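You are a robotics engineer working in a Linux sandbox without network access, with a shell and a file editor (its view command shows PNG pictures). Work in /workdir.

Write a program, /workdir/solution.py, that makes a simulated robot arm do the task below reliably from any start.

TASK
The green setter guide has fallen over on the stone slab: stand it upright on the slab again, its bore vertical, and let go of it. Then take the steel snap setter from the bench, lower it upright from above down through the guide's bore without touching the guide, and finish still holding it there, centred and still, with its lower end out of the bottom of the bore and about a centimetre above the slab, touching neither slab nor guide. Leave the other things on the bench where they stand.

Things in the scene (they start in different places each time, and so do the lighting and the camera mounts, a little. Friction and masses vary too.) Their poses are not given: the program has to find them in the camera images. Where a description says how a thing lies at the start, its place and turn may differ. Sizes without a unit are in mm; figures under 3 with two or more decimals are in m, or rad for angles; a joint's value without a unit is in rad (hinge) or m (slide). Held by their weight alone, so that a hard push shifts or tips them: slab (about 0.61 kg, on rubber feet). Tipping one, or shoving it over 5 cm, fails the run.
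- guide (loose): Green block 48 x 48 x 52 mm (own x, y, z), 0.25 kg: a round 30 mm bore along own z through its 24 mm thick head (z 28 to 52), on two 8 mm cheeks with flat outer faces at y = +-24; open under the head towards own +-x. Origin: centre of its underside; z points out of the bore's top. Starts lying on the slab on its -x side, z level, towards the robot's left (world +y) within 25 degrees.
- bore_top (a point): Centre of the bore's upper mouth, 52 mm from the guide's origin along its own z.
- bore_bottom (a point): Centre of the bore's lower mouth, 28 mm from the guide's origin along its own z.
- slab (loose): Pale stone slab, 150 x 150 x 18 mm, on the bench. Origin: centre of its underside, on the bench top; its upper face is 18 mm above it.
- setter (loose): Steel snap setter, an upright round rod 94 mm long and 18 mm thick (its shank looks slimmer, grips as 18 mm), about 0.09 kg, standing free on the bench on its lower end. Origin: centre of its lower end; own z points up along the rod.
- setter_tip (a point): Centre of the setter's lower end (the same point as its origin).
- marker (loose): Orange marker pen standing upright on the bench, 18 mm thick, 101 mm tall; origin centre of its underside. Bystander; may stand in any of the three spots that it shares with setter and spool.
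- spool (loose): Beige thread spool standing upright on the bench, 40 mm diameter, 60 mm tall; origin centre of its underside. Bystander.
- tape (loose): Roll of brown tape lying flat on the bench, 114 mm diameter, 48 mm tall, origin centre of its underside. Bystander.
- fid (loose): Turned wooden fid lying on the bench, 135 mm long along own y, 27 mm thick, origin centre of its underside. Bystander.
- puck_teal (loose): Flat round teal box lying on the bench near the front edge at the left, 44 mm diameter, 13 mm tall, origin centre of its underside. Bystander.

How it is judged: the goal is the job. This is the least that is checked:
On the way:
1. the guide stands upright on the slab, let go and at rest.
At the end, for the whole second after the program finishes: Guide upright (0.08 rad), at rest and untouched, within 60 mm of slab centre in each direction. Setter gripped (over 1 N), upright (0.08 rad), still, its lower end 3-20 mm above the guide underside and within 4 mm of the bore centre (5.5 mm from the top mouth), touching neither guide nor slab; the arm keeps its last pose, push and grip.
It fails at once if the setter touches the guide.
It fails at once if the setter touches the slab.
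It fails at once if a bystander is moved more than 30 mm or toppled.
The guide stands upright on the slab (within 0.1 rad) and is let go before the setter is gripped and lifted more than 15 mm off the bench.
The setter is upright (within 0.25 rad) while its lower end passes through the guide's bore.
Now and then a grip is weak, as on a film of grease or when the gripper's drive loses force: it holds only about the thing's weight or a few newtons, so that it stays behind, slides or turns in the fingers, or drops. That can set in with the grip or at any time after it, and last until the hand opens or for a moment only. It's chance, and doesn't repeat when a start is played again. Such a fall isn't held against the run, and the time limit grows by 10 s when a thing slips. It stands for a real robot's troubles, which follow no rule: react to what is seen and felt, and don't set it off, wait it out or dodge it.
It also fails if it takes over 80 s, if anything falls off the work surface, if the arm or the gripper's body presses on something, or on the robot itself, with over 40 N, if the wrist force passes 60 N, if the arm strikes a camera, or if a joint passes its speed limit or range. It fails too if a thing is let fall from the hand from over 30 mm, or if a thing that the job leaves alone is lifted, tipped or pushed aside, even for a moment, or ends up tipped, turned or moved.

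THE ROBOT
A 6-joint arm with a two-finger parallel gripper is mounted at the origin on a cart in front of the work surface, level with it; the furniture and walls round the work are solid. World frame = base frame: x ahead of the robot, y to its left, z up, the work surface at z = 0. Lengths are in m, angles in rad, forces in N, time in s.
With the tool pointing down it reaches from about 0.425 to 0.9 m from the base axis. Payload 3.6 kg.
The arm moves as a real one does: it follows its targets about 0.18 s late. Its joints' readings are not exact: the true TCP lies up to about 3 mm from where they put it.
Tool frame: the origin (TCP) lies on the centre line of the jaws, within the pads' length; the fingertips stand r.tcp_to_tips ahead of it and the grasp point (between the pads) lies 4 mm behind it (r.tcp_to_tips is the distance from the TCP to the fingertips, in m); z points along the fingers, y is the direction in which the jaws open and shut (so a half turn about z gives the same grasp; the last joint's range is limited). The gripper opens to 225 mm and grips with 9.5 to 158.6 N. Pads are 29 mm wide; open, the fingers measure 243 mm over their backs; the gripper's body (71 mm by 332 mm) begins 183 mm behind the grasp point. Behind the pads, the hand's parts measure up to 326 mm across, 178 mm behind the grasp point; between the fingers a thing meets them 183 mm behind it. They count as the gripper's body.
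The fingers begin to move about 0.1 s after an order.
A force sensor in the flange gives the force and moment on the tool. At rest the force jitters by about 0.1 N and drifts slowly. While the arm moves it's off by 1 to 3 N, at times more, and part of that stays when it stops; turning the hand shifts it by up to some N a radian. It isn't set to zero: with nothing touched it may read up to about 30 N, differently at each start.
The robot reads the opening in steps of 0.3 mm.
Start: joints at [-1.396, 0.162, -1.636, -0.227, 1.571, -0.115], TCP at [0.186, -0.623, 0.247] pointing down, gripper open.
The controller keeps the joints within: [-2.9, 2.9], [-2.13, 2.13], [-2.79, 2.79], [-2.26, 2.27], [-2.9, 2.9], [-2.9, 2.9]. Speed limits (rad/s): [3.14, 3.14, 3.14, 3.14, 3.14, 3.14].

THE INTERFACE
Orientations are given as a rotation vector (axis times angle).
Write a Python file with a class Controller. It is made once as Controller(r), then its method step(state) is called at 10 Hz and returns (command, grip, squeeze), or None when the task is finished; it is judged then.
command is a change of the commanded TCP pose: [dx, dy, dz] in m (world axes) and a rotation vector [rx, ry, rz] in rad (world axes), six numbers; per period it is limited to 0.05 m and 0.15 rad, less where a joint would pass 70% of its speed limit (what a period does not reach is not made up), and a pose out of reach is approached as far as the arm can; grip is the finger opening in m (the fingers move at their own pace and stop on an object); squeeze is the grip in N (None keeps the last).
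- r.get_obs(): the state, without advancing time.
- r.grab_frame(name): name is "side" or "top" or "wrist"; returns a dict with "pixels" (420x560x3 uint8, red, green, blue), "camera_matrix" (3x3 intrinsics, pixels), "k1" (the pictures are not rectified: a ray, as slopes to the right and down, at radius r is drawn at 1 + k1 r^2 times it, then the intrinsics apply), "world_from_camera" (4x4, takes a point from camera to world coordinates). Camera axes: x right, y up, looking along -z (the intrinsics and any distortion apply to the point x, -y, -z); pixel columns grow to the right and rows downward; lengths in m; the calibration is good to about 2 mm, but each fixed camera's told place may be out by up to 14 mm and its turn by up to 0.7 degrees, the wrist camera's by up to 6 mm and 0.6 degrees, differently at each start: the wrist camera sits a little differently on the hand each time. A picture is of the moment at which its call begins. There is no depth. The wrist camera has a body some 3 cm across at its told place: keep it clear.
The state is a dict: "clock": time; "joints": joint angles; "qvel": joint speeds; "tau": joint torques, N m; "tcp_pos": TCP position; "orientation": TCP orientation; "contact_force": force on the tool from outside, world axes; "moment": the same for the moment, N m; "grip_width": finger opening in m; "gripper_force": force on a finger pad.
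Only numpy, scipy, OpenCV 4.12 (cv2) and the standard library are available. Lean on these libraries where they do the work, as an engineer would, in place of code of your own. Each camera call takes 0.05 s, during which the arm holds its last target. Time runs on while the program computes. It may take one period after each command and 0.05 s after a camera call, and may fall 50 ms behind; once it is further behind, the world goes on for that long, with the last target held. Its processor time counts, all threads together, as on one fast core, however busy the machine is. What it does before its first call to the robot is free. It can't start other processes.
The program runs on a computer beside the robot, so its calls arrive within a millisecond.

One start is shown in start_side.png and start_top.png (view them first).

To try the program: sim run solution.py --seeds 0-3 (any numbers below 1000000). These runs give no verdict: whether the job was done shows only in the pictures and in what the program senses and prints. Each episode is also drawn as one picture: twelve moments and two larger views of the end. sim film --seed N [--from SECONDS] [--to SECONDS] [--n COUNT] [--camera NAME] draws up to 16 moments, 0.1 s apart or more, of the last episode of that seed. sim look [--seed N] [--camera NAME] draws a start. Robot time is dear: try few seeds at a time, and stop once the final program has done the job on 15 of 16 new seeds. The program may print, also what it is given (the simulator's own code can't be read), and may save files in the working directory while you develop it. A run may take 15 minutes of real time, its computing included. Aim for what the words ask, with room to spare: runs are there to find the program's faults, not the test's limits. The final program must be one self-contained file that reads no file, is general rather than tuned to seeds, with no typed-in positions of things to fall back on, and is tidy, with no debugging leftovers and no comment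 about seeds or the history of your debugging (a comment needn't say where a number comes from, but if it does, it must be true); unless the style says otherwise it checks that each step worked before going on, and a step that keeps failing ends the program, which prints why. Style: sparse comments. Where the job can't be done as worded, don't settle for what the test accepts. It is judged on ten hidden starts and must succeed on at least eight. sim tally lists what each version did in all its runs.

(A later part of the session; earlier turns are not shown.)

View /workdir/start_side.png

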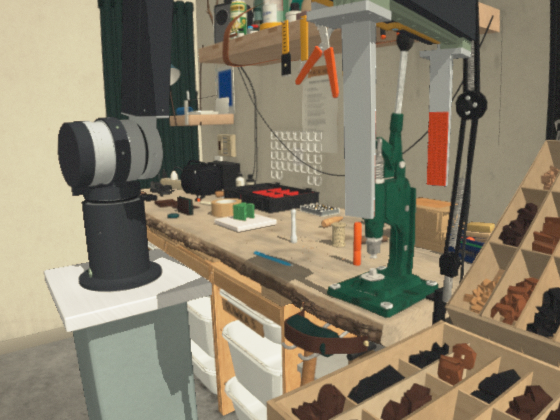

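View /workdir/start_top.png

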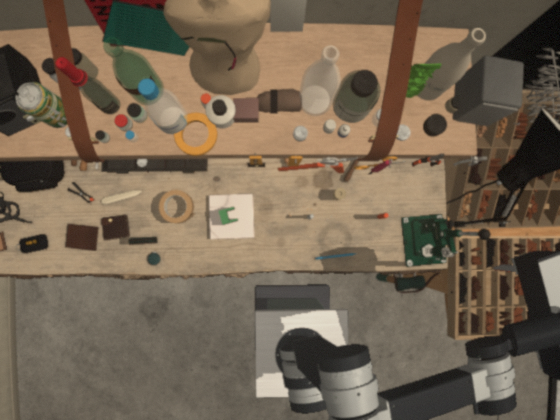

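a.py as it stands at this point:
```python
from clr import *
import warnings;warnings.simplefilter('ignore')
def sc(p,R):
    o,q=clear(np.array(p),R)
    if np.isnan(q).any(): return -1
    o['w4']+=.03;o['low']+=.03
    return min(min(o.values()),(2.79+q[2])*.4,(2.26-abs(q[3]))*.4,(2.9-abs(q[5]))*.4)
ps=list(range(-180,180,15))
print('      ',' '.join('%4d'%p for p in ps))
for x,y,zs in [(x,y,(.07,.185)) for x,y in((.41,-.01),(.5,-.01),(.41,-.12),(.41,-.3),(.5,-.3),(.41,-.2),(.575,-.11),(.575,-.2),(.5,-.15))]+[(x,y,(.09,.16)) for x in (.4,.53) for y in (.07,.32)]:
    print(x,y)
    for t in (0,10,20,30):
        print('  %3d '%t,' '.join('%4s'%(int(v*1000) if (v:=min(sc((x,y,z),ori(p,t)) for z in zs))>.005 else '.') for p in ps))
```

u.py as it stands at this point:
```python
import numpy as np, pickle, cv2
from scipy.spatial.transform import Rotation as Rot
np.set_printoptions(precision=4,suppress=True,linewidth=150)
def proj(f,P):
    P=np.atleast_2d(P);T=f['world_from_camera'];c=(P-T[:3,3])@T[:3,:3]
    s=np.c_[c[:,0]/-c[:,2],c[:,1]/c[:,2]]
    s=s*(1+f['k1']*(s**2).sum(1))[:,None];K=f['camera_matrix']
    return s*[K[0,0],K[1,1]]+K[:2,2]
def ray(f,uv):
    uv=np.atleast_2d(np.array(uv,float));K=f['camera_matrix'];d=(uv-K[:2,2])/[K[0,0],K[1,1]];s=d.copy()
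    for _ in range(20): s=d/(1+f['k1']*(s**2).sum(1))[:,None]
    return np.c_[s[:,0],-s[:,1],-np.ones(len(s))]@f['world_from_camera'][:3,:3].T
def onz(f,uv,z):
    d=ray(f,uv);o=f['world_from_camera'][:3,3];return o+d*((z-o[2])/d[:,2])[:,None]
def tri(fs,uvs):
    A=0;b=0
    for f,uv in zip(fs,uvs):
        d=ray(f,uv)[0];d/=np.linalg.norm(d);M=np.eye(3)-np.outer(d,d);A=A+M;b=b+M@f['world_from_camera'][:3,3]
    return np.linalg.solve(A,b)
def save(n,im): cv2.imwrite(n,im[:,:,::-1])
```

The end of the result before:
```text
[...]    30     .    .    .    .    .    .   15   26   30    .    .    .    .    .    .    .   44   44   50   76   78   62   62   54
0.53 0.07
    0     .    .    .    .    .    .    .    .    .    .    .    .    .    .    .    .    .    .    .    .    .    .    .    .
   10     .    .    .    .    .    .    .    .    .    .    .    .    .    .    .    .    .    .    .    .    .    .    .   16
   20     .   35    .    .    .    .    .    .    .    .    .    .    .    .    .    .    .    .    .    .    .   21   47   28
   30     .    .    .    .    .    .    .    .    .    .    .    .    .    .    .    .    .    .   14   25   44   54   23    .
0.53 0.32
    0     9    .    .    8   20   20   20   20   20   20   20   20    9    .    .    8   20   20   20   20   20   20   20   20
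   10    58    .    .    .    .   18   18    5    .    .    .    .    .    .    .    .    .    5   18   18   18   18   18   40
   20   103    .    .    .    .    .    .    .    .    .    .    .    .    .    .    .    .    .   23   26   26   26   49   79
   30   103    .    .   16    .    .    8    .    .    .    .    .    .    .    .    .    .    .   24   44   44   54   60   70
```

```bash
cd /workdir; cat > solution.py <<'E'
"""Stand the setter guide up, then hold the snap setter in its bore.

A hand pose is (x, y, z, yaw, lean): the jaws always shut along a level line, yaw is the
bearing of the wrist camera from the tool, and a positive lean tips the hand towards it.
"""
from itertools import product

import cv2
import numpy as np
from numpy.linalg import inv, norm
from scipy.optimize import differential_evolution, least_squares
from scipy.spatial.transform import Rotation as Rot

cv2.setNumThreads(1)
DEG = np.pi / 180
UP = np.array([0, 0, 1., 0, 0])


class Failure(Exception):
    """The job cannot go on."""


class Slip(Exception):
    """The thing in the hand has moved or gone."""


class Bump(Exception):
    """The hand has met something."""


# Geometry

def pose(p=(0, 0, 0), R=np.eye(3)):
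    T = np.eye(4)
    T[:3, :3], T[:3, 3] = R, p
    return T


def turn(v):
    return cv2.Rodrigues(np.array(v, float))[0]


def apply(T, P):
    return np.asarray(P) @ T[:3, :3].T + T[:3, 3]


def attitude(h):
    return Rot.from_euler("ZYX", np.stack([h[..., 3], h[..., 4], 0 * h[..., 3] + np.pi], -1))


def box(*spans):
    return np.array(list(product(*spans))) / 1000


def lathe(*rings):
    a = np.arange(20) * np.pi / 10
    return np.vstack([np.c_[r * np.cos(a), r * np.sin(a), np.full(20, z)] for z, r in rings]) / 1000


def pads(opening):
    return [box((-13.25, 13.25), side * (opening * 500 + np.array([0, 2.7])), (-93.5, 7)) for side in (-1, 1)]


SLAB_TOP, GUIDE_HEIGHT, SETTER_LENGTH = .018, .052, .094
GUIDE = [box((-24, 24), (-24, 24), (28, 52)), box((-24, 24), (-24, -16), (0, 52)), box((-24, 24), (16, 24), (0, 52))]
GUIDE_CENTRE = np.array([0, 0, .031])
SETTER = [lathe((0, 8.5), (2, 9), (12, 8.7), (20, 5.5)), lathe((20, 5.5), (80, 5.3)), lathe((80, 5.3), (90, 6.2), (94, 5.3))]
SETTER_GRASP = np.array([0, 0, .066])


# Clearance and routes

# Fixed furniture to keep away from, as (x, y, z) ranges.
KEEP_OUT = [
    ((.59, 1), (-.5, 1.2), (.495, 1)),  # shelf
    ((.575, .61), (-.5, .18), (.445, 1)),  # tools hanging from it
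    ((.57, .61), (-.04, .09), (.415, 1)),
    ((.57, .61), (-.10, -.04), (.38, 1)),
    ((.57, .61), (-.18, -.13), (.35, 1)),
    ((.32, .47), (-.48, -.385), (0, .29)),  # press
    ((.37, .43), (-.47, -.42), (0, .48)),  # its lever
    ((.42, .5), (-.62, -.52), (0, 1)),  # lamp
    ((.3, 1), (-1, 1), (0, .1)),  # whatever stands on the bench
    ((-.1, .1), (-.1, .1), (0, .35)),  # the robot's own base
]
GRID_ORIGIN, GRID_STEP, GRID_SHAPE = np.array([0, -.7, 0]), .005, (170, 300, 160)
MARGIN, LEAST_MARGIN = .025, .006
HAND = np.vstack([
    np.c_[box((-35, 35), np.linspace(-166, 166, 9), (-187, -251, -315)), np.zeros(54)],
    np.c_[box((0,), (0,), (-340, -375, -410)), np.full(3, .038)],
    [[.091, .007, -.285, .024]]])
PACE = np.array([.3, .3, .3, 1.2, .9])


def joints(H):
    """Inverse kinematics; NaN where out of reach."""
    shoulder, upper, fore, wrist, offset, tool = .2799, .4294, .3445, .2409, .0748, .3798
    yaw, lean = H[:, 3], H[:, 4]
    V = H[:, :3] + tool * np.c_[np.sin(lean) * np.cos(yaw), np.sin(lean) * np.sin(yaw), np.cos(lean)]
    with np.errstate(invalid="ignore"):
        reach = np.sqrt(V[:, 0] ** 2 + V[:, 1] ** 2 - offset ** 2)
        q1 = np.arctan2(V[:, 1], V[:, 0]) - np.arctan2(offset, reach)
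        a = yaw - q1
        pitch = np.arctan2(np.cos(lean), -np.sin(lean) * np.cos(a))
        r, z = reach - wrist * np.sin(pitch), V[:, 2] - shoulder - wrist * np.cos(pitch)
        q3 = -np.arccos((r * r + z * z - upper ** 2 - fore ** 2) / (2 * upper * fore))
    q2 = np.arctan2(r, z) + np.arctan2(fore * np.sin(q3), upper + fore * np.cos(q3))
    q5 = np.arccos(np.sin(lean) * np.sin(a))
    q6 = -a - np.angle((np.cos(a) + 1j * np.cos(lean) * np.sin(a)) * np.exp(-1j * a))
    return np.c_[q1, q2, q3, pitch - q2 + q3, q5, q6]


def duration(a, b):
    return norm((b - a) / PACE, axis=-1)


class Planner:
    def __init__(self):
        axes = np.ix_(*[np.float32(o + GRID_STEP * np.arange(n)) for o, n in zip(GRID_ORIGIN, GRID_SHAPE)])
        self.field = np.ones(GRID_SHAPE, np.float32)
        for ranges in KEEP_OUT:
            x, y, z = (np.maximum(lo - a, a - hi) for a, (lo, hi) in zip(axes, ranges))
            outside = np.sqrt(x.clip(0) ** 2 + y.clip(0) ** 2 + z.clip(0) ** 2)
            np.minimum(self.field, outside + np.maximum(np.maximum(x, y), z).clip(max=0), out=self.field)
        self.things = {}  # name: (x, y, radius, height)

    def clearance(self, H, opening=None, carrying=False, ignore=None):
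        """Room round the hand's body and to the joint limits; with an opening, round the fingers too."""
        shape, H = H.shape[:-1], H.reshape(-1, 5)
        R = attitude(H).as_matrix()

        def place(P):
            return (R.reshape(-1, 3) @ P.T).reshape(len(H), 3, -1) + H[:, :3, None]

        cell = ((place(HAND[:, :3]) - GRID_ORIGIN[:, None]) / GRID_STEP + .5).astype(int)
        index = np.ravel_multi_index((cell[:, 0], cell[:, 1], cell[:, 2]), GRID_SHAPE, mode="clip")
        room = (self.field.take(index) - HAND[:, 3]).min(1)
        spare = (np.array([2.9, 2.13, 2.79, 2.26, 2.9, 2.9]) - np.abs(joints(H))).min(1)
        room = np.minimum(room, np.nan_to_num(.25 * spare, nan=-.1))
        if opening is not None:
            X = place(box((-10, 10), (-opening * 500 - 4.5, opening * 500 + 4.5), (3, -20, -45, -70)))
            radius = np.full(X.shape[2], .006)
            if carrying:
                X = np.dstack([X, H[:, :3, None] - np.outer((0, 0, 1), (.057, .035, .015))])
                radius = np.r_[radius, np.full(3, .01)]
            for name, (x, y, r, height) in self.things.items():
                if name != ignore:
                    side, above = np.hypot(X[:, 0] - x, X[:, 1] - y) - r, X[:, 2] - height
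                    gap = np.hypot(side.clip(0), above.clip(0)) + np.maximum(side, above).clip(max=0)
                    room = np.minimum(room, (gap - radius).min(1))
        return room.reshape(shape)

    def route(self, a, b, opening, carrying=False):
        """Waypoints from a to b: straight if that is clear, else by two optimised via points."""
        def room(W, n):
            t = (np.arange(n)[:, None] + .5) / n
            H = W[:, :-1, None] * (1 - t) + W[:, 1:, None] * t
            return self.clearance(H, opening, carrying).reshape(len(W), -1)

        ends = self.clearance(np.array([a, b]), opening, carrying).min()
        if room(np.array([[a, b]]), 40).min() > min(MARGIN, ends) - .004:
            return [b]

        def waypoints(x):
            via = x.T.reshape(-1, 2, 5)
            return np.concatenate([np.tile(a, (len(via), 1, 1)), via, np.tile(b, (len(via), 1, 1))], 1)

        def cost(x):
            W = waypoints(x)
            lack = (MARGIN - room(W, 9)).clip(0)
            return duration(W[:, :-1], W[:, 1:]).sum(1) + 150 * (lack.max(1) + lack.mean(1))

        slack = np.array([.12, .1, 0, .6, 1e-6 if carrying else .5])
        lo, hi = np.minimum(a, b) - slack, np.maximum(a, b) + slack + .05 * UP
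        rng = np.random.default_rng(0)
        for rounds in (14, 30, 60):
            start = a + np.sort(rng.random((40, 2, 1)), 1) * (b - a) + rng.normal(size=(40, 2, 5)) * (slack + .05 * UP) / 3
            best = differential_evolution(cost, np.tile(np.c_[lo, hi], (2, 1)), init=start.reshape(40, -1), maxiter=rounds,
                                          tol=0, polish=False, vectorized=True, updating="deferred", rng=rng)
            W = waypoints(best.x)
            if room(W, 30).min() > min(ends - .004, LEAST_MARGIN if rounds > 14 else .015):
                return list(W[0, 1:])
        raise Failure("no clear route for the hand")


# Vision

def green(c):
    return c[..., 1] - (c[..., 0] + c[..., 2]) / 2


def red(c):
    return (c[..., 0] - c[..., 1]) / 2


def greenness(c):
    return 2 * green(c) / (c[..., 0] + c[..., 1] + c[..., 2] + 15)


def coolness(c):
    return (c[..., 2] - c[..., 0]) / (c[..., 2] + c[..., 0] + 5)


def steel(c):
    return 250 * (coolness(c).clip(-.3, .08) - (greenness(c) - .06).clip(0, .2))


class View:
    def __init__(self, frame, mount=np.eye(4), correction=np.eye(4)):
        self.rgb = frame["pixels"].astype(np.float32)
        self.K, self.k1 = frame["camera_matrix"], frame["k1"]
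        self.tool = frame["world_from_camera"] @ inv(mount)
        self.camera = frame["world_from_camera"] @ correction
        self.from_world = inv(self.camera)

    def pixels(self, T, P):
        P = apply(self.from_world @ T, P)
        s = P[..., :2] / P[..., 2:] * (-1, 1)
        bend = 1 + self.k1 * (s * s).sum(-1, keepdims=True).clip(0, 1.5)
        return s * bend * self.K.diagonal()[:2] + self.K[:2, 2]

    def on_level(self, uv, z):
        s = cv2.undistortPoints(np.reshape(uv, (-1, 1, 2)).astype(float), self.K, np.array([self.k1, 0, 0, 0]))[:, 0]
        rays = np.c_[s * (1, -1), -np.ones(len(s))] @ self.camera[:3, :3].T
        return self.camera[:3, 3] + rays * (z - self.camera[2, 3]) / rays[:, 2:]

    def silhouette(self, parts, T):
        mask = np.zeros(self.rgb.shape[:2], np.uint8)
        for P in parts:
            cv2.fillConvexPoly(mask, cv2.convexHull(np.int32(self.pixels(T, P).round())), 1)
        return mask


def sample(image, uv):
    return cv2.remap(image, np.float32(uv), None, cv2.INTER_LINEAR)


def outline(view, parts, T):
    """Points on the silhouette of a set of convex parts, their pixels and their outward normals."""
    points, normals, hulls = [], [], []
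    for P in parts:
        uv = view.pixels(T, P)
        a = cv2.convexHull(np.float32(uv), returnPoints=False).ravel()
        b = np.roll(a, -1)
        d = uv[b] - uv[a]
        length = norm(d, axis=1)
        s = np.r_[0, np.cumsum(length)]
        at = np.arange(1, s[-1], 1.5)
        i = np.searchsorted(s, at) - 1
        points.append(P[a[i]] + ((at - s[i]) / length[i])[:, None] * (P[b[i]] - P[a[i]]))
        normals.append(d[i, ::-1] * (1, -1) / length[i, None])
        hulls.append(np.float32(uv[a]))
    X, n = np.vstack(points), np.vstack(normals)
    uv = view.pixels(T, X)
    keep = [all(cv2.pointPolygonTest(h, q, False) < 0 for h in hulls) for q in (uv + n).tolist()]
    return X[keep], uv[keep], n[keep]


def edges(view, parts, T, colour, reach):
    """Where the colour falls off across the outline, and by how much."""
    X, uv, n = outline(view, parts, T)
    t = np.arange(-reach - 2, reach + 2.1, .5)
    profile = colour(sample(view.rgb, uv[:, None] + t[:, None] * n[:, None]))
    drop = profile[:, :-2] - profile[:, 2:]
    near = drop[:, 3:-3].argmax(1)[:, None] + np.arange(7)
    w = np.take_along_axis(drop, near, 1).clip(0)
    shift = (w * t[1:-1][near]).sum(1) / (w.sum(1) + 1e-9)
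    return X, uv + shift[:, None] * n, n, w.sum(1) / 2


def fit(views, parts, colour, place, sigma, reaches=(6, 3, 2)):
    """Fit x, with place(x, view) the parts' pose. Returns x and the share of the outline that agrees."""
    sigma = np.array(sigma)
    x = np.zeros(len(sigma))
    for reach in reaches:
        found, total = [], 0
        for view in views:
            X, q, n, contrast = edges(view, parts, place(x, view), colour, reach)
            seen = contrast > 9
            found.append((view, X[seen], q[seen], n[seen]))
            total += len(X)

        def misses(x):
            return np.concatenate([((v.pixels(place(x, v), X) - q) * n).sum(1) for v, X, q, n in found])

        for _ in range(2):
            w = 1 / np.hypot(1, misses(x) / (.25 * reach))
            x = least_squares(lambda x: np.r_[w * misses(x), x / sigma], x, x_scale=sigma * 5, max_nfev=2).x
    return x, np.sum(np.abs(misses(x)) < 1) / total


def fit_resting(views, parts, colour, T, reaches=(6, 3, 2)):
    def place(x, _=None):
        return pose(T[:3, 3] + x[:3], turn((0, 0, x[3])) @ T[:3, :3])

    x, agreement = fit(views, parts, colour, place, (.02, .02, .002, .2), reaches)
    return place(x), agreement


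def fit_held(view, parts, colour, held, reaches=(4, 2)):
    """Between flat pads a thing can only slide along them and turn about the jaws' line."""
    def place(x):
        return pose((x[0], 0, x[1]), turn((0, x[2], 0))) @ held

    x, agreement = fit([view], parts, colour, lambda x, v: v.tool @ place(x), (.002, .002, .03), reaches)
    return place(x), agreement


def green_blob(view, accept):
    """The largest green patch whose place on the slab's level is accepted."""
    _, labels, stats, centres = cv2.connectedComponentsWithStats(np.uint8((greenness(view.rgb) > .14) & (green(view.rgb) > 8)))
    places = view.on_level(centres[1:], SLAB_TOP + .03) if len(centres) > 1 else []
    found = [(stats[i, cv2.CC_STAT_AREA], i) for i, p in enumerate(places, 1) if accept(p)]
    if not found or max(found)[0] < 30:
        raise Failure("cannot see the guide")
    i = max(found)[1]
    return np.uint8(labels == i), places[i - 1]


def centroid(mask):
    m = cv2.moments(mask, True)
    return np.array([m["m10"], m["m01"]]) / max(m["m00"], 1)


def locate_guide(views, near):
    """Try every face and bearing, then fit the best few."""
    masks, places = zip(*(green_blob(v, lambda p: norm(p[:2] - near[:2]) < .09) for v in views))
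    trials = []
    for tip in ((0, 0, 0), (0, -np.pi / 2, 0), (np.pi / 2, 0, 0), (np.pi, 0, 0)):
        level = abs(turn(tip)[2, 2]) < .5
        scored = []
        for bearing in np.arange(0, 360 if level else 180, 15) * DEG:
            R = turn((0, 0, bearing)) @ turn(tip)
            T = pose(np.r_[places[-1][:2], SLAB_TOP + (.024 if level else .026)] - R @ (0, 0, .026), R)
            seen = views[-1].on_level([centroid(masks[-1]), centroid(views[-1].silhouette(GUIDE, T))], SLAB_TOP + .025)
            T[:3, 3] += seen[0] - seen[1]
            scored.append((sum(cv2.countNonZero(v.silhouette(GUIDE, T) ^ m) for v, m in zip(views, masks)), T))
        trials += sorted(scored, key=lambda s: s[0])[:2]
    fits = [fit_resting(views, GUIDE, green, T) for _, T in sorted(trials, key=lambda s: s[0])[:4]]
    return max(fits, key=lambda f: f[1])


def find_upright(views, likeness, radius, height):
    """Search the bench for an upright cylinder that stands out from its surroundings in every view."""
    xy = np.array(list(product(np.arange(.36, .62, .004), np.arange(-.335, .06, .004))))
    score = np.ones(len(xy))
    for view in views:
        image = np.float32(likeness(view.rgb))
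        side = (xy - view.camera[:2, 3])[:, ::-1] * (1, -1)
        side *= (radius + .009) / norm(side, axis=1, keepdims=True)

        def mean(at):
            P = np.stack([np.c_[at, np.full(len(at), z)] for z in np.linspace(.05, .95, 6) * height], 1)
            return sample(image, view.pixels(np.eye(4), P)).mean(1)

        score *= (mean(xy) - (mean(xy + side) + mean(xy - side)) / 2).clip(.01)
    best = score > .9 * score.max()
    best &= norm(xy - xy[score.argmax()], axis=1) < .02
    return xy[best].mean(0), score.max() ** (1 / len(views))


class Controller:
    def __init__(self, r):
        self.planner = Planner()
        self.r = r
        self.state = r.get_obs()
        R = Rot.from_rotvec(self.state["orientation"]).as_matrix()
        self.hand = np.r_[self.state["tcp_pos"], np.arctan2(R[1, 0], R[0, 0]), 0]
        self.mount = inv(pose(self.state["tcp_pos"], R)) @ r.grab_frame("wrist")["world_from_camera"]
        self.correction = np.eye(4)
        self.opening, self.squeeze = self.state["grip_width"], 40
        self.usual_force = self.state["contact_force"].copy()
        self.job = self.run()

    def step(self, state):
        self.state = state
        self.push = state["contact_force"] - self.usual_force
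        self.usual_force += .2 * self.push
        try:
            return next(self.job), self.opening, self.squeeze
        except StopIteration:
            self.say("done")
        except (Failure, Bump, Slip) as reason:
            self.say(f"stopped: {reason}")
        return None

    def say(self, text):
        print(f"{self.state['clock']:5.1f} s  {text}")

    # Motion

    def tool(self):
        return pose(self.state["tcp_pos"], Rot.from_rotvec(self.state["orientation"]).as_matrix())

    def command(self, h):
        change = np.r_[h[:3] - self.hand[:3], (attitude(h) * attitude(self.hand).inv()).as_rotvec()]
        self.hand = h.copy()
        return change

    def wait(self, periods):
        for _ in range(periods):
            yield np.zeros(6)

    def settle(self):
        yield from self.wait(3)
        for _ in range(8):
            if np.abs(self.state["qvel"]).max() < .008:
                break
            yield np.zeros(6)

    def move(self, goal, speed=1., watch=None):
        start = self.hand
        swing = 20 * np.abs(np.diff(joints(np.linspace(start, goal, 21)), axis=0)).max()
        n = int(max(14 * duration(start, goal) / speed, swing / .11)) + 3
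        for t in np.arange(1, n + 1) / n:
            yield self.command(start + t * t * (3 - 2 * t) * (goal - start))
            if norm(self.push) > 12:
                yield self.command(start + max(t - 3 / n, 0) ** 2 * (3 - 2 * max(t - 3 / n, 0)) * (goal - start))
                raise Bump("the hand met something")
            if watch:
                watch()

    def travel(self, goal, speed=1., watch=None):
        opening = max(self.opening, self.state["grip_width"]) if watch is None else self.state["grip_width"]
        for h in self.planner.route(self.hand, goal, opening, carrying=watch is not None):
            yield from self.move(h, speed, watch)

    def choose(self, options, what, penalty=0, **kwargs):
        """Of several sequences of poses, the one with room to spare that starts nearby."""
        room = self.planner.clearance(options, **kwargs).min(1)
        best = np.argmax(room.clip(max=MARGIN + .005) - .002 * duration(self.hand, options[:, 0]) - penalty)
        if room[best] < LEAST_MARGIN:
            raise Failure(f"no room to {what}")
        return options[best]

    def open(self, width):
        self.opening = width
        for _ in range(20):
            yield np.zeros(6)
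            if abs(self.state["grip_width"] - width) < .003:
                return

    def close(self, width):
        self.opening, self.squeeze = 0., 40
        yield from self.wait(3)
        for _ in range(12):
            before = self.state["grip_width"]
            yield np.zeros(6)
            if abs(self.state["grip_width"] - before) < .0005:
                break
        yield from self.wait(2)
        self.say(f"gripped at {self.state['grip_width'] * 1000:.1f} mm with {self.state['gripper_force']:.0f} N")
        if abs(self.state["grip_width"] - width) > .004:
            raise Slip("the fingers did not close on it squarely")

    def set_down(self, drop):
        """Lower by about drop, until the thing in the hand is felt to rest."""
        yield from self.move(self.hand - max(drop - .004, 0) * UP, .3)
        yield from self.settle()
        free = self.state["contact_force"][2]
        for _ in range(20):
            yield self.command(self.hand - .0005 * UP)
            if self.state["contact_force"][2] - free > 3:
                yield self.command(self.hand + .0007 * UP)
                break

    # Looking

    def look(self):
        return View(self.r.grab_frame("wrist"), self.mount, self.correction)

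    def calibrate(self):
        """Find how the wrist camera really sits from the open fingers' pads."""
        views = [self.look(), self.look()]
        lens = self.mount

        def place(x, view):
            return view.tool @ lens @ inv(pose(x[:3], turn(x[3:]))) @ inv(lens)

        x, agreement = fit(views, pads(self.state["grip_width"]), red, place, [.005] * 3 + [.01] * 3, (14, 8, 4, 2, 2))
        self.say(f"wrist camera off by {np.round(x[:3] * 1000, 1)} mm {np.round(x[3:], 4)}, outline agreement {agreement:.2f}")
        if agreement < .6:
            raise Failure("cannot calibrate the wrist camera on the pads")
        self.correction = pose(x[:3], turn(x[3:]))

    def survey(self):
        """Swing in past the press and find the things on the bench."""
        _, guide = green_blob(View(self.r.grab_frame("top")), lambda p: .3 < p[0] < .62 and -.1 < p[1] < .42)
        self.calibrate()
        self.opening = .13
        yield from self.move(np.array([.17, -.38, .3, -66 * DEG, 0]), 1.3)
        views = []
        for h in ([.37, -.21, .29, -25 * DEG, -10 * DEG], [.43, -.02, .2, 0, -10 * DEG]):
            yield from self.move(np.array(h), 1.3)
            yield from self.settle()
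            views.append(self.look())
        c = views[-1].rgb[:200:4, 140:420:4]
        wood = np.median(coolness(c))

        def grey(c):
            return (coolness(c) > wood + .06) & (coolness(c) < .15) & (np.abs(greenness(c)) < .06)

        def orange(c):
            return red(c) > .22 * c[..., 0]

        def beige(c):
            level = np.median(greenness(c[:200:4, 140:420:4]))
            return ((greenness(c) - level) / .03).clip(0, 1) * (coolness(c) < wood)

        for name, likeness, radius, height in (("setter", grey, .009, SETTER_LENGTH), ("marker", orange, .009, .101),
                                               ("spool", beige, .02, .06)):
            xy, score = find_upright(views, likeness, radius, height)
            self.say(f"{name} at {xy.round(3)}, score {score:.2f}")
            if score < .25:
                raise Failure(f"cannot find the {name}")
            self.planner.things[name] = (*xy, radius, height)
        return guide

    def viewpoint(self, target, unlike=None):
        """Go to a nearby pose that looks at the target, from another side than the view unlike."""
        H = np.array([[*target[:2], .125, yaw * DEG, lean * DEG] for yaw in range(-195, 196, 15) for lean in range(-30, 41, 10)])
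        H[:, :2] += .05 * np.tan(H[:, 4:]) * np.c_[np.cos(H[:, 3]), np.sin(H[:, 3])]
        penalty = 0
        if unlike is not None:
            rays = np.vstack([H[:, :3] + attitude(H).apply(self.mount[:3, 3]), unlike.camera[:3, 3]]) - target
            rays /= norm(rays, axis=1, keepdims=True)
            penalty = 1. * (rays[:-1] @ rays[-1] > np.cos(25 * DEG))
        yield from self.travel(self.choose(H[:, None], "look", penalty, opening=self.opening)[0])
        yield from self.settle()
        return self.look()

    def inspect_guide(self, near, first=None):
        self.planner.things["guide"] = (*near[:2], .04, SLAB_TOP + GUIDE_HEIGHT)
        self.opening = .1
        for _ in range(2):
            first = first or (yield from self.viewpoint(near))
            views = [first, (yield from self.viewpoint(near, first))]
            T, agreement = locate_guide(views, near)
            centre = apply(T, GUIDE_CENTRE)
            self.say(f"guide at {centre.round(4)}, bore along {T[:3, 2].round(2)}, outline agreement {agreement:.2f}")
            if agreement > .65:
                self.planner.things["guide"] = (*centre[:2], .036, SLAB_TOP + GUIDE_HEIGHT)
                return T
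            first = None
        raise Failure("cannot make out how the guide lies")

    # The guide

    def quarter_turn(self, centre, bearings, site, height, leans):
        """Poses to hover, grasp, lift and turn so that the side towards a bearing comes up."""
        options = []
        for bearing, half_turns, lean, swing in product(bearings, range(-2, 3), leans, (0, -20, 20, -40, 40)):
            sign = -1 if half_turns % 2 else 1
            grasp = np.r_[centre, bearing + half_turns * np.pi, sign * lean * DEG]
            end = np.r_[site[:2], height, grasp[3] + swing * DEG, sign * (lean - 90) * DEG]
            options.append([grasp + .05 * UP, grasp, *np.linspace(np.r_[centre[:2], height, grasp[3:]], end, 9),
                            end + .035 * UP])
        options = np.array(options)
        hover, grasp, lifted, *_, turned, _ = self.choose(options, "turn it", .003 * np.abs(options[:, -1, 3] - options[:, 0, 3]))
        return hover, grasp, lifted, turned

    def tip_guide(self, T, site):
        """Turn the guide a quarter turn towards upright and put it down at the site."""
        sides = [T[:3, 2]] if T[2, 2] > -.5 else [T[:3, 0], -T[:3, 0], T[:3, 1], -T[:3, 1]]
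        centre = apply(T, GUIDE_CENTRE)
        hover, grasp, lifted, turned = self.quarter_turn(centre, [np.arctan2(s[1], s[0]) for s in sides], site,
                                                         centre[2] + .021, (45, 40, 50))
        self.opening = .08
        yield from self.travel(hover)
        yield from self.settle()
        T, _ = fit_resting([self.look()], GUIDE, green, T)
        grasp[:3] = apply(T, GUIDE_CENTRE) + self.hand[:3] - self.state["tcp_pos"]
        lifted[:2] = grasp[:2]
        yield from self.move(grasp, .4)
        yield from self.settle()
        try:
            yield from self.close(.048)
            held, _ = fit_held(self.look(), GUIDE, green, inv(self.tool()) @ T)

            def watch():
                now, agreement = fit_held(self.look(), GUIDE, green, held)
                moved = norm(apply(now, GUIDE[0]) - apply(held, GUIDE[0]), axis=1).max()
                if moved > .004 or agreement < .4 or self.state["grip_width"] < .044:
                    raise Slip(f"the guide slipped {moved:.4f} {agreement:.2f}")

            yield from self.move(lifted, .3, watch)
            yield from self.move(turned, 1.2, watch)
            yield from self.settle()
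            watch()
            yield from self.set_down(apply(self.tool() @ held, np.vstack(GUIDE))[:, 2].min() - SLAB_TOP)
        except (Slip, Bump) as reason:
            self.say(f"{reason}; letting go to try again")
        yield from self.open(.08)
        self.opening = .1
        where = self.hand[:3].copy()
        yield from self.move(np.r_[where[:2], .095, self.hand[3:]], .6)
        yield from self.settle()
        return where

    def stand_guide(self, near):
        T = yield from self.inspect_guide(near)
        site = apply(T, GUIDE_CENTRE)
        for _ in range(4):
            near = yield from self.tip_guide(T, site)
            T = yield from self.inspect_guide(near, self.look())
            if T[2, 2] > .99:
                return T
        raise Failure("the guide will not stand up")

    # The setter

    def insertion_poses(self, guide, yaw, lean):
        return np.array([[*guide[:2, 3], z + SETTER_GRASP[2], yaw, lean] for z in (SLAB_TOP + GUIDE_HEIGHT + .02, SLAB_TOP + .01)])

    def plan_setter(self, foot, guide):
        """Hover pose at the setter and hover pose at the guide, with one lean for both."""
        yaws = np.arange(-210, 211, 10) * DEG
        options, penalty = [], []
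        for lean in np.arange(10, 41, 5) * DEG:
            ends = np.array([self.insertion_poses(guide, yaw, lean) for yaw in yaws])
            room = self.planner.clearance(ends).min(1).clip(max=MARGIN + .005)
            for yaw in yaws:
                end = ends[np.argmax(room - .004 * np.abs(yaws - yaw)), 0]
                grasp = np.r_[foot + SETTER_GRASP, yaw, lean]
                options.append([grasp + .05 * UP, grasp, end])
                hidden = 0
                eye = grasp[:3] + attitude(grasp).apply(self.mount[:3, 3])
                sight = np.linspace(foot, eye, 40)
                for name in ("marker", "spool"):
                    x, y, r, height = self.planner.things[name]
                    hidden += np.any((norm(sight[:, :2] - (x, y), axis=1) < r + .012) & (sight[:, 2] < height + .01))
                penalty.append(.004 * abs(end[3] - yaw) + .015 * abs(lean - 25 * DEG) + .006 * hidden)
        self.planner.things.pop("setter", None)
        hover, _, end = self.choose(np.array(options), "grasp the setter", np.array(penalty), opening=.046)
        self.planner.things["setter"] = (*foot[:2], .009, SETTER_LENGTH)
        return hover, end

    def insert_setter(self, guide):
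        T = pose((*self.planner.things["setter"][:2], 0))
        hover, above = self.plan_setter(T[:3, 3], guide)
        self.say(f"plan {hover.round(2)} {above.round(2)}")
        self.opening = .046
        yield from self.travel(hover)
        yield from self.settle()
        views = [self.look()]
        T, agreement = fit_resting(views, SETTER, steel, T, (12, 6, 3, 2))
        self.say(f"setter at {T[:3, 3].round(4)}, outline agreement {agreement:.2f}")
        if agreement < .4:
            raise Failure("cannot make out the setter")
        offset = self.hand[:3] - self.state["tcp_pos"]
        grasp = np.r_[apply(T, SETTER_GRASP) + offset, hover[3:]]
        yield from self.move(grasp, .4)
        yield from self.settle()
        views.append(self.look())
        T, agreement = fit_resting(views, SETTER, steel, T)
        self.say(f"setter at {T[:3, 3].round(4)}, outline agreement {agreement:.2f}")
        yield from self.close(.018)
        held = inv(self.tool()) @ T
        held[1, 3] = 0
        del self.planner.things["setter"]

        def watch():
            now, agreement = fit_held(self.look(), SETTER, steel, held)
            self.say(f"held {((inv(held) @ now)[:3, 3] * 1000).round(1)} {agreement:.2f} {self.state['gripper_force']:.0f}")

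        watch()
        yield from self.move(self.hand + .05 * UP, .4, watch)
        yield from self.travel(above, .8, watch)
        views = []
        for gap in (.02, .008, -.012, -.042):
            yield from self.settle()
            if gap > -.02:
                views.append(self.look())
                guide, agreement = fit_resting(views, GUIDE, green, guide)
            foot = (self.tool() @ held)[:3, 3]
            error = apply(guide, (0, 0, GUIDE_HEIGHT + gap)) - foot
            self.say(f"guide {guide[:3, 3].round(4)} {agreement:.2f} error {(error * 1000).round(1)}")
            yield from self.move(self.hand + np.r_[error, 0, 0], .2, watch)
        yield from self.settle()
        watch()

    def run(self):
        near = yield from self.survey()
        guide = yield from self.stand_guide(near)
        yield from self.insert_setter(guide)
E
cat > mk.sh <<'E'
#!/bin/bash
# dev copy of the solution that also records frames and states
cp solution.py dev.py
cat >> dev.py <<'P'

import pickle as _pk, os as _os, sys as _sys
_C=Controller
class _R:
    def __init__(s,r,fr): s.r=r;s.fr=fr;s.c=None
    def get_obs(s): return s.r.get_obs()
    def grab_frame(s,n):
        f=s.r.grab_frame(n);g=_sys._getframe();who=[]
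        while g and len(who)<5: who.append(g.f_code.co_name);g=g.f_back
        s.fr.append((n,getattr(s.c,'state',None),f,who[1:]));return f
class Controller(_C):
    def __init__(s,r):
        s.fr=[];s.log=[];w=_R(r,s.fr);w.c=s;s.msgs=[];_C.__init__(s,w)
        s.tag='%d'%(abs(s.state['contact_force'][2])*10)
    def say(s,t): s.msgs.append((s.state['clock'],t));_C.say(s,t)
    def dump(s,extra):
        n='/workdir/d/run_%s_%d.pkl'%(s.tag,_os.getpid())
        _pk.dump(dict(log=s.log,fr=s.fr,mount=s.mount,corr=s.correction,extra=extra,msgs=s.msgs,things=s.planner.things,guide=getattr(s,'guide',None),held=getattr(s,'held',None)),open(n,'wb'));print('saved',n)
    def step(s,st):
        s.log.append((st,s.hand.copy(),s.opening))
        try: o=_C.step(s,st)
        except Exception:
            import traceback;print(traceback.format_exc());o=None
        if o is None: s.dump({n:s.r.r.grab_frame(n) for n in ('wrist','side','top')})
        return o
P
[ -n "$1" ] && cat $1 >> dev.py
true
E
chmod +x mk.sh; ./mk.sh
cat > a.py <<'E'
from u import *
import solution as S,time,clr
log,fr=pickle.load(open('d/e1.pkl','rb'))
rng=np.random.default_rng(0)
H=np.c_[rng.uniform(.42,.5,5),rng.uniform(-.2,.3,5),rng.uniform(.05,.2,5),rng.uniform(-2,2,5),rng.uniform(-.5,.5,5)]
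print(S.joints(H)-np.array([clr.ik(h[:3],S.attitude(h).as_matrix(),None) for h in H]))
class R:
    def get_obs(s): return fr[0][0]
    def grab_frame(s,n): return fr[0][1][n]
t=time.time();c=S.Controller(R());print(time.time()-t);t=time.time();c.calibrate();print(time.time()-t)
V=[S.View(f['wrist'],c.mount,c.correction) for _,f in fr]
print(S.green_blob(S.View(fr[0][1]['top']),lambda p: .3 < p[0] < .62 and -.1 < p[1] < .42)[1])
t=time.time();print(S.locate_guide([V[7],V[9]],np.array([.45,.22,.04])),time.time()-t)
A=np.array([c.hand,[.17, -.38, .3, -66 * S.DEG, 0],[.37, -.21, .29, -25 * S.DEG, -10 * S.DEG], [.43, -.02, .2, 0, -10 * S.DEG]])
for a,b in zip(A,A[1:]): print(c.planner.clearance(np.linspace(a,b,10)))
t=time.time();print(c.planner.route(A[-1],np.array([.5,.1,.125,1.57,.3]),.1),time.time()-t)
t=time.time();print(c.planner.route(np.array([.5,.1,.125,1.57,-.3]),np.array([.55,-.15,.116,-3.1,.4]),.1),time.time()-t)
ims=[]
for i in (3,4):
    x=V[i].rgb;ims.append(np.hstack([(S.greenness(x)*2000+80).clip(0,255),(S.coolness(x)*800+180).clip(0,255)]))
cv2.imwrite('v.png',np.vstack(ims))
E
python3 a.py
```

View /workdir/v.png

```text
[[ 0. -0. -0.  0. -0. -0.]
 [ 0.  0.  0. -0.  0.  0.]
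 [-0.  0.  0. -0.  0. -0.]
 [-0.  0. -0. -0.  0. -0.]
 [ 0.  0.  0.  0.  0.  0.]]
0.242783784866333
  0.6 s  wrist camera off by [-1.8  2.7 -2.1] mm [ 0.0049 -0.0023 -0.0069], outline agreement 0.98
0.035866737365722656
[0.4573 0.241  0.048 ]
(array([[ 0.    ,  0.9958, -0.0915,  0.4515],
       [-0.    ,  0.0915,  0.9958,  0.2041],
       [ 1.    ,  0.    ,  0.    ,  0.0379],
       [ 0.    ,  0.    ,  0.    ,  1.    ]]), np.float64(0.8110403397027601)) 0.11231470108032227
[0.065  0.0602 0.0427 0.045  0.032  0.025  0.03   0.0335 0.0541 0.0829]
[0.0829 0.1056 0.1222 0.1219 0.1157 0.12   0.1301 0.1235 0.1097 0.0922]
[0.0922 0.093  0.1031 0.1177 0.111  0.1064 0.096  0.091  0.081  0.076 ]
[array([ 0.369 ,  0.1641,  0.1506,  1.2   , -0.0867]), array([0.4166, 0.1908, 0.1302, 1.816 , 0.3739]), array([0.5  , 0.1  , 0.125, 1.57 , 0.3  ])] 0.048813581466674805
[array([ 0.4071, -0.1917,  0.1314, -0.3796, -0.1865]), array([ 0.3908, -0.1851,  0.116 , -2.4819,  0.1148]), array([ 0.55 , -0.15 ,  0.116, -3.1  ,  0.4  ])] 0.047716379165649414
[ WARN:0@0.815] global loadsave.cpp:1063 imwrite_ Unsupported depth image for selected encoder is fallbacked to CV_8U.
```

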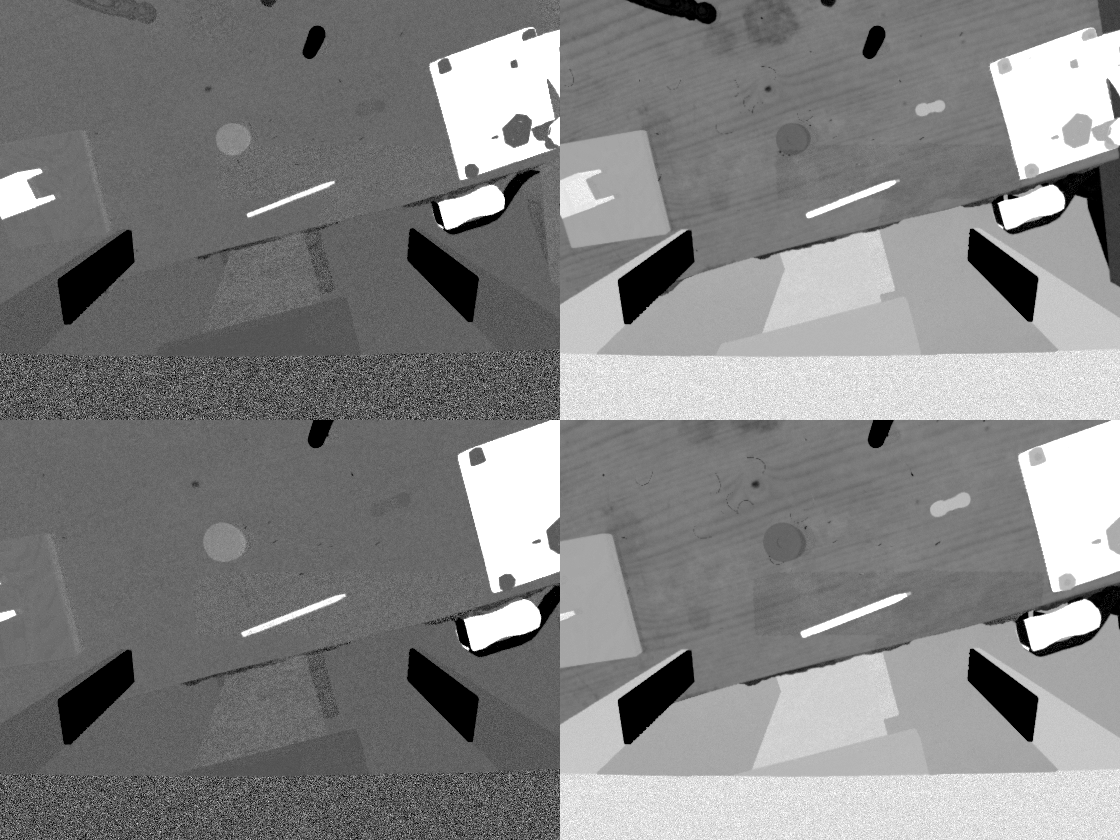

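```bash
cd /workdir; python3 - <<'E'
s=open('solution.py').read()
def rp(a,b):
    global s
    assert s.count(a)==1,a
    s=s.replace(a,b)
rp('''def fit(views, parts, colour, place, sigma, reaches=(6, 3, 2)):
    """Fit x, with place(x, view) the parts' pose.''','''def fit(sights, colour, place, sigma, reaches):
    """Fit x to (view, parts) pairs, with place(x, view) the parts' pose.''')
rp('''        for view in views:
            X, q, n, contrast''','''        for view, parts in sights:
            X, q, n, contrast''')
rp("fit(views, parts, colour, place, (.02","fit([(v, parts) for v in views], colour, place, (.02")
rp("fit([view], parts, colour,","fit([(view, parts)], colour,")
a=s.index('    def calibrate');b=s.index('        c = views[-1].rgb')
s=s[:a]+'''    def calibrate(self, frames):
        """Find how the wrist camera really sits, from the pads seen at several openings."""
        def place(x, view):
            return view.camera @ inv(self.mount @ pose(x[:3], turn(x[3:])))

        sights = [(View(frame), pads(opening)) for frame, opening in frames]
        x, _ = fit(sights[:1], red, place, [.005] * 3 + [.01] * 3, (14, 8, 4))
        x, agreement = fit(sights, red, place, [.005] * 3 + [.01] * 3, (3, 2), x)
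        self.say(f"wrist camera off by {np.round(x[:3] * 1000, 1)} mm {np.round(x[3:], 4)}, outline agreement {agreement:.2f}")
        if agreement < .6:
            raise Failure("cannot calibrate the wrist camera on the pads")
        self.correction = pose(x[:3], turn(x[3:]))

    def survey(self):
        """Swing in past the press and find the things on the bench."""
        _, guide = green_blob(View(self.r.grab_frame("top")), lambda p: .3 < p[0] < .62 and -.1 < p[1] < .42)
        frames = [(self.r.grab_frame("wrist"), self.state["grip_width"])]
        self.opening = .04
        yield from self.move(np.array([.17, -.38, .3, -66 * DEG, 0]), 1.3)
        for h in ([.37, -.21, .29, -25 * DEG, -10 * DEG], [.43, -.02, .2, 0, -10 * DEG]):
            yield from self.move(np.array(h), 1.3)
            yield from self.settle()
            frames.append((self.r.grab_frame("wrist"), self.state["grip_width"]))
            self.opening = .12
        self.calibrate(frames)
        views = [View(frame, self.mount, self.correction) for frame, _ in frames[1:]]
'''+s[b:]
rp("sigma, reaches):","sigma, reaches, x=None):")
rp("    x = np.zeros(len(sigma))\n","    x = np.zeros(len(sigma)) if x is None else x\n")
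rp("/ .03).clip(0, 1)","/ .015).clip(0, 1)")
open('solution.py','w').write(s)
E
./mk.sh; sim run dev.py --seeds 0
```

```text
seed 0: stopped at 48.79 s: the program stopped with an error, or used up its computing time (48.79 s, 0.34 s of it while the program computed)
  peaks (forces smoothed over 0.04 s; joint_speed as a share of its limit): {'wrist_N': 16.03, 'joint_speed': 0.27}
  printed:
    Traceback (most recent call last):
      File "/workdir/dev.py", line 710, in step
        if o is None: s.dump({n:s.r.r.grab_frame(n) for n in ('wrist','side','top')})
                      ~~~~~~^^^^^^^^^^^^^^^^^^^^^^^^^^^^^^^^^^^^^^^^^^^^^^^^^^^^^^^^^
      File "/workdir/dev.py", line 704, in dump
        _pk.dump(dict(log=s.log,fr=s.fr,mount=s.mount,corr=s.correction,extra=extra,msgs=s.msgs,things=s.planner.things,guide=getattr(s,'guide',None),held=getattr(s,'held',None)),open(n,'wb'));print('saved',n)
        ~~~~~~~~^^^^^^^^^^^^^^^^^^^^^^^^^^^^^^^^^^^^^^^^^^^^^^^^^^^^^^^^^^^^^^^^^^^^^^^^^^^^^^^^^^^^^^^^^^^^^^^^^^^^^^^^^^^^^^^^^^^^^^^^^^^^^^^^^^^^^^^^^^^^^^^^^^^^^^^^^^^^^^^^^^^^^^^^^^^^^^^^
    OSError: [Errno 27] File too large
      4.9 s  wrist camera off by [-2.9  3.3 -2.2] mm [ 0.0022 -0.0058 -0.0062], outline agreement 0.98
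      4.9 s  setter at [ 0.429 -0.245], score 1.00
      4.9 s  marker at [ 0.519 -0.191], score 1.00
      4.9 s  spool at [ 0.432 -0.075], score 0.98
     10.3 s  guide at [0.4495 0.2351 0.0389], bore along [-0.07  1.    0.  ], outline agreement 0.65
     13.8 s  gripped at 47.9 mm with 40 N
     26.1 s  guide at [0.45   0.2296 0.0485], bore along [0. 0. 1.], outline agreement 0.79
     26.1 s  plan [ 0.43 -0.24  0.12 -2.09  0.17] [ 0.45  0.23  0.16 -2.44  0.17]
     33.7 s  setter at [ 0.4272 -0.2462  0.0011], outline agreement 0.93
     35.0 s  setter at [ 0.4269 -0.2465  0.0017], outline agreement 0.89
     35.8 s  gripped at 17.2 mm with 40 N
     35.8 s  held [-0.2 -0.4  0.7] 0.74 40
     35.9 s  held [-0.3 -0.4  0.8] 0.74 40
     36.1 s  held [-0.4 -0.6  0.9] 0.79 40
     36.2 s  held [-0.3 -0.4  0.7] 0.77 40
     36.4 s  held [-0.2 -0.4  0.7] 0.78 40
     36.5 s  held [-0.1 -0.2  0.7] 0.79 40
     36.7 s  held [0.1 0.2 0.7] 0.79 40
     36.8 s  held [0.1 0.2 0.7] 0.79 40
     37.0 s  held [0.1 0.2 0.6] 0.80 40
     37.1 s  held [0.1 0.2 0.6] 0.82 40
     37.3 s  held [0.1 0.2 0.6] 0.80 40
     37.4 s  held [0.1 0.2 0.6] 0.81 40
     37.6 s  held [0.1 0.2 0.6] 0.78 40
     37.7 s  held [0.2 0.3 0.6] 0.80 40
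     37.9 s  held [0.2 0.3 0.6] 0.78 40
     38.0 s  held [0.1 0.2 0.6] 0.79 40
     38.2 s  held [0.1 0.1 0.8] 0.75 40
     38.3 s  held [0.1 0.2 0.7] 0.63 40
     38.5 s  held [0.1 0.2 0.7] 0.55 40
     38.6 s  held [0.1 0.2 0.9] 0.57 40
     38.8 s  held [0. 0. 1.] 0.76 40
     38.9 s  held [-0. -0.  1.] 0.77 40
     39.1 s  held [0. 0. 1.] 0.77 40
     39.2 s  held [0.  0.  0.9] 0.79 40
     39.4 s  held [0. 0. 1.] 0.79 40
     39.5 s  held [0.1 0.2 0.6] 0.79 40
     39.7 s  held [0.2 0.3 0.6] 0.79 40
     39.8 s  held [0.2 0.3 0.6] 0.78 40
     40.0 s  held [0.2 0.2 0.7] 0.81 40
     40.1 s  held [0.1 0.2 0.6] 0.80 40
     40.3 s  held [0.1 0.2 0.7] 0.83 40
     40.4 s  held [0.1 0.1 0.7] 0.79 40
     40.6 s  held [0.  0.  0.9] 0.70 40
     40.7 s  held [0.1 0.2 0.3] 0.59 40
     40.9 s  held [0.2 0.3 0.3] 0.47 40
     41.0 s  held [-0.1 -0.2  1.4] 0.37 40
     41.2 s  held [0.  0.  0.8] 0.35 40
     41.3 s  held [0.2 0.2 0.4] 0.32 40
     41.5 s  held [0.2 0.3 0.1] 0.26 40
     41.6 s  held [-0.4 -0.6  0.1] 0.15 40
     41.8 s  held [-0.2 -0.3  0.2] 0.08 40
     41.9 s  held [-0.3 -0.4  0.2] 0.10 40
     42.1 s  held [0.2 0.4 0.3] 0.08 40
     42.2 s  held [0.  0.  0.5] 0.17 40
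     42.4 s  held [-0.4 -0.6  0.9] 0.32 40
     42.5 s  held [-0.4 -0.6  0.5] 0.36 40
     42.7 s  held [-0.2 -0.3  0.8] 0.34 40
     43.0 s  guide [0.4524 0.2302 0.0109] 0.85 error [ 2.8  1.4 -8.1]
     43.2 s  held [-0.4 -0.7  0.6] 0.44 40
     43.3 s  held [-0.4 -0.7  0.5] 0.44 40
     43.5 s  held [-0.4 -0.7  0.4] 0.46 40
     43.6 s  held [-0.5 -0.8  0.3] 0.49 40
     43.8 s  held [-0.4 -0.7  0.4] 0.46 40
     44.1 s  guide [0.4532 0.2309 0.0082] 0.87 error [  0.4   0.3 -15. ]
     44.3 s  held [-0.5 -0.8  0.6] 0.43 40
     44.4 s  held [-0.4 -0.7  0.7] 0.42 40
     44.6 s  held [-0.4 -0.6  0.7] 0.41 40
     44.7 s  held [-0.4 -0.7  0.8] 0.39 40
     44.9 s  held [-0.3 -0.5  0.9] 0.40 40
     45.0 s  held [-0.1 -0.2  0.9] 0.39 40
     45.4 s  guide [0.4533 0.231  0.0077] 0.85 error [  0.4   0.3 -20.1]
     45.5 s  held [-0.1 -0.1  0.9] 0.38 40
     45.7 s  held [-0.2 -0.2  0.9] 0.44 40
     45.8 s  held [0.2 0.4 1. ] 0.37 40
     46.0 s  held [0.2 0.3 1. ] 0.35 40
     46.1 s  held [-0.1 -0.2  0.9] 0.35 40
     46.3 s  held [0.1 0.1 0.9] 0.30 40
     46.4 s  held [-1.3 -2.2  0.7] 0.23 40
     46.8 s  guide [0.4533 0.231  0.0077] 0.85 error [ -0.1   0.2 -30. ]
     46.9 s  held [-1.7 -2.8  0.6] 0.31 40
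     47.0 s  held [-1.6 -2.6  0.7] 0.32 40
     47.2 s  held [-1.2 -1.9  0.7] 0.33 40
     47.3 s  held [-0.5 -0.9  0.8] 0.29 40
     47.5 s  held [0.3 0.5 1. ] 0.27 40
     47.6 s  held [1.1 1.8 1.6] 0.28 40
     47.8 s  held [1.8 2.9 2. ] 0.26 40
     47.9 s  held [1.4 2.2 1.7] 0.12 40
     48.1 s  held [0.6 0.9 0.7] 0.10 40
     48.2 s  held [0.7 1.  0.8] 0.10 40
     48.6 s  held [0.8 1.3 0.9] 0.10 40
     48.6 s  done
seed 0 drawn, picture: /workdir/pics/film_5_0.png
1 run
```

View /workdir/pics/film_5_0.png

```bash
cd /workdir; ls -la d/run*; sim film --seed 0 --from 11 --to 26 --n 16 --camera wrist
```

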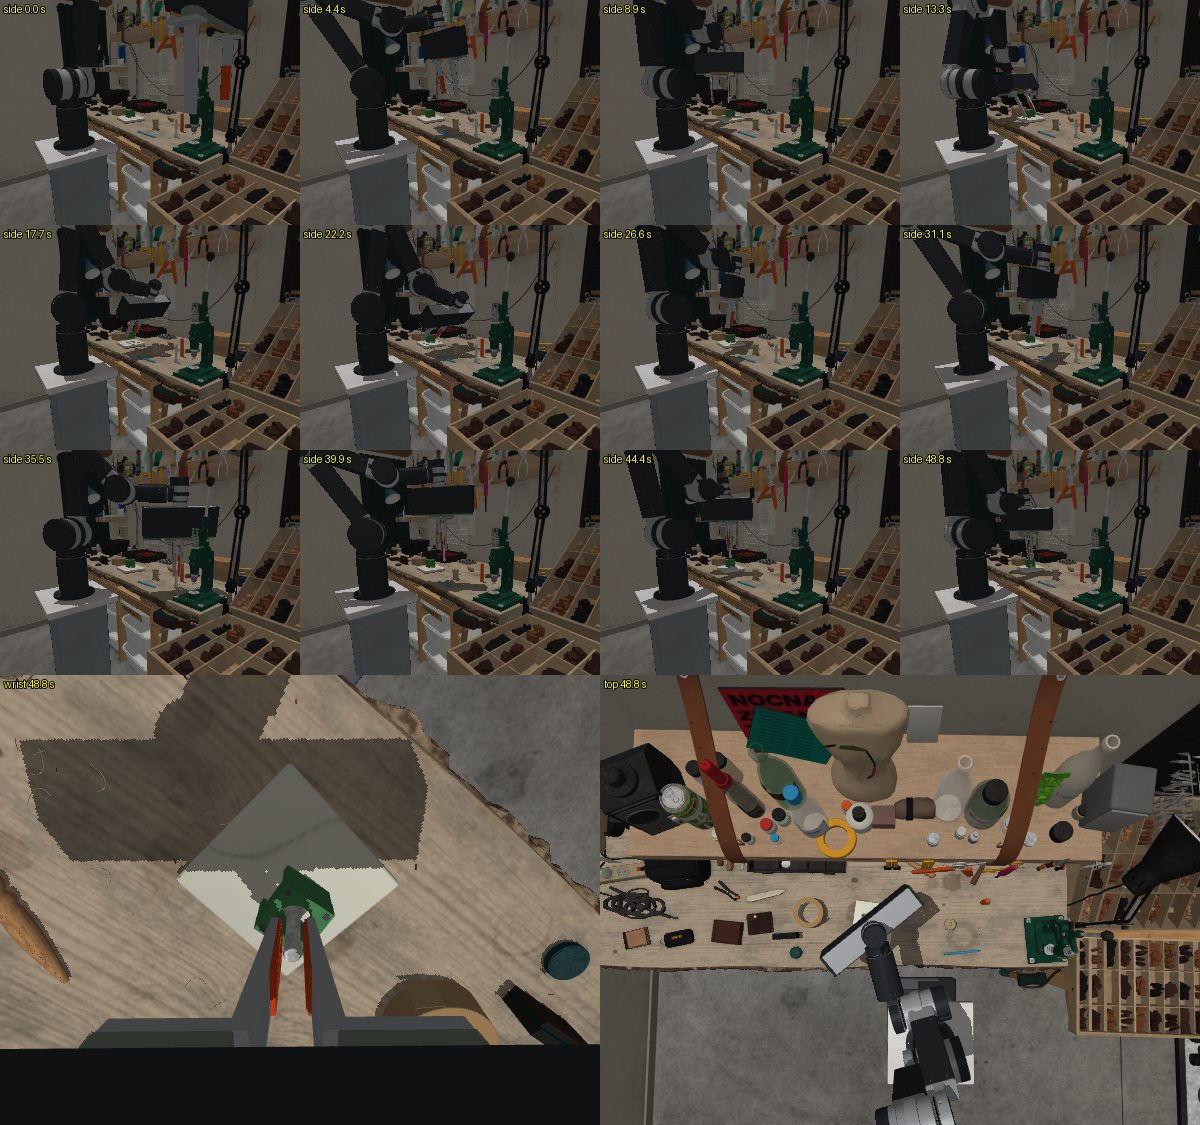

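```text
-rw-r--r-- 1 agent agent 67108864 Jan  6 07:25 d/run_221_1635.pkl
picture: /workdir/pics/part_0_0.png
```

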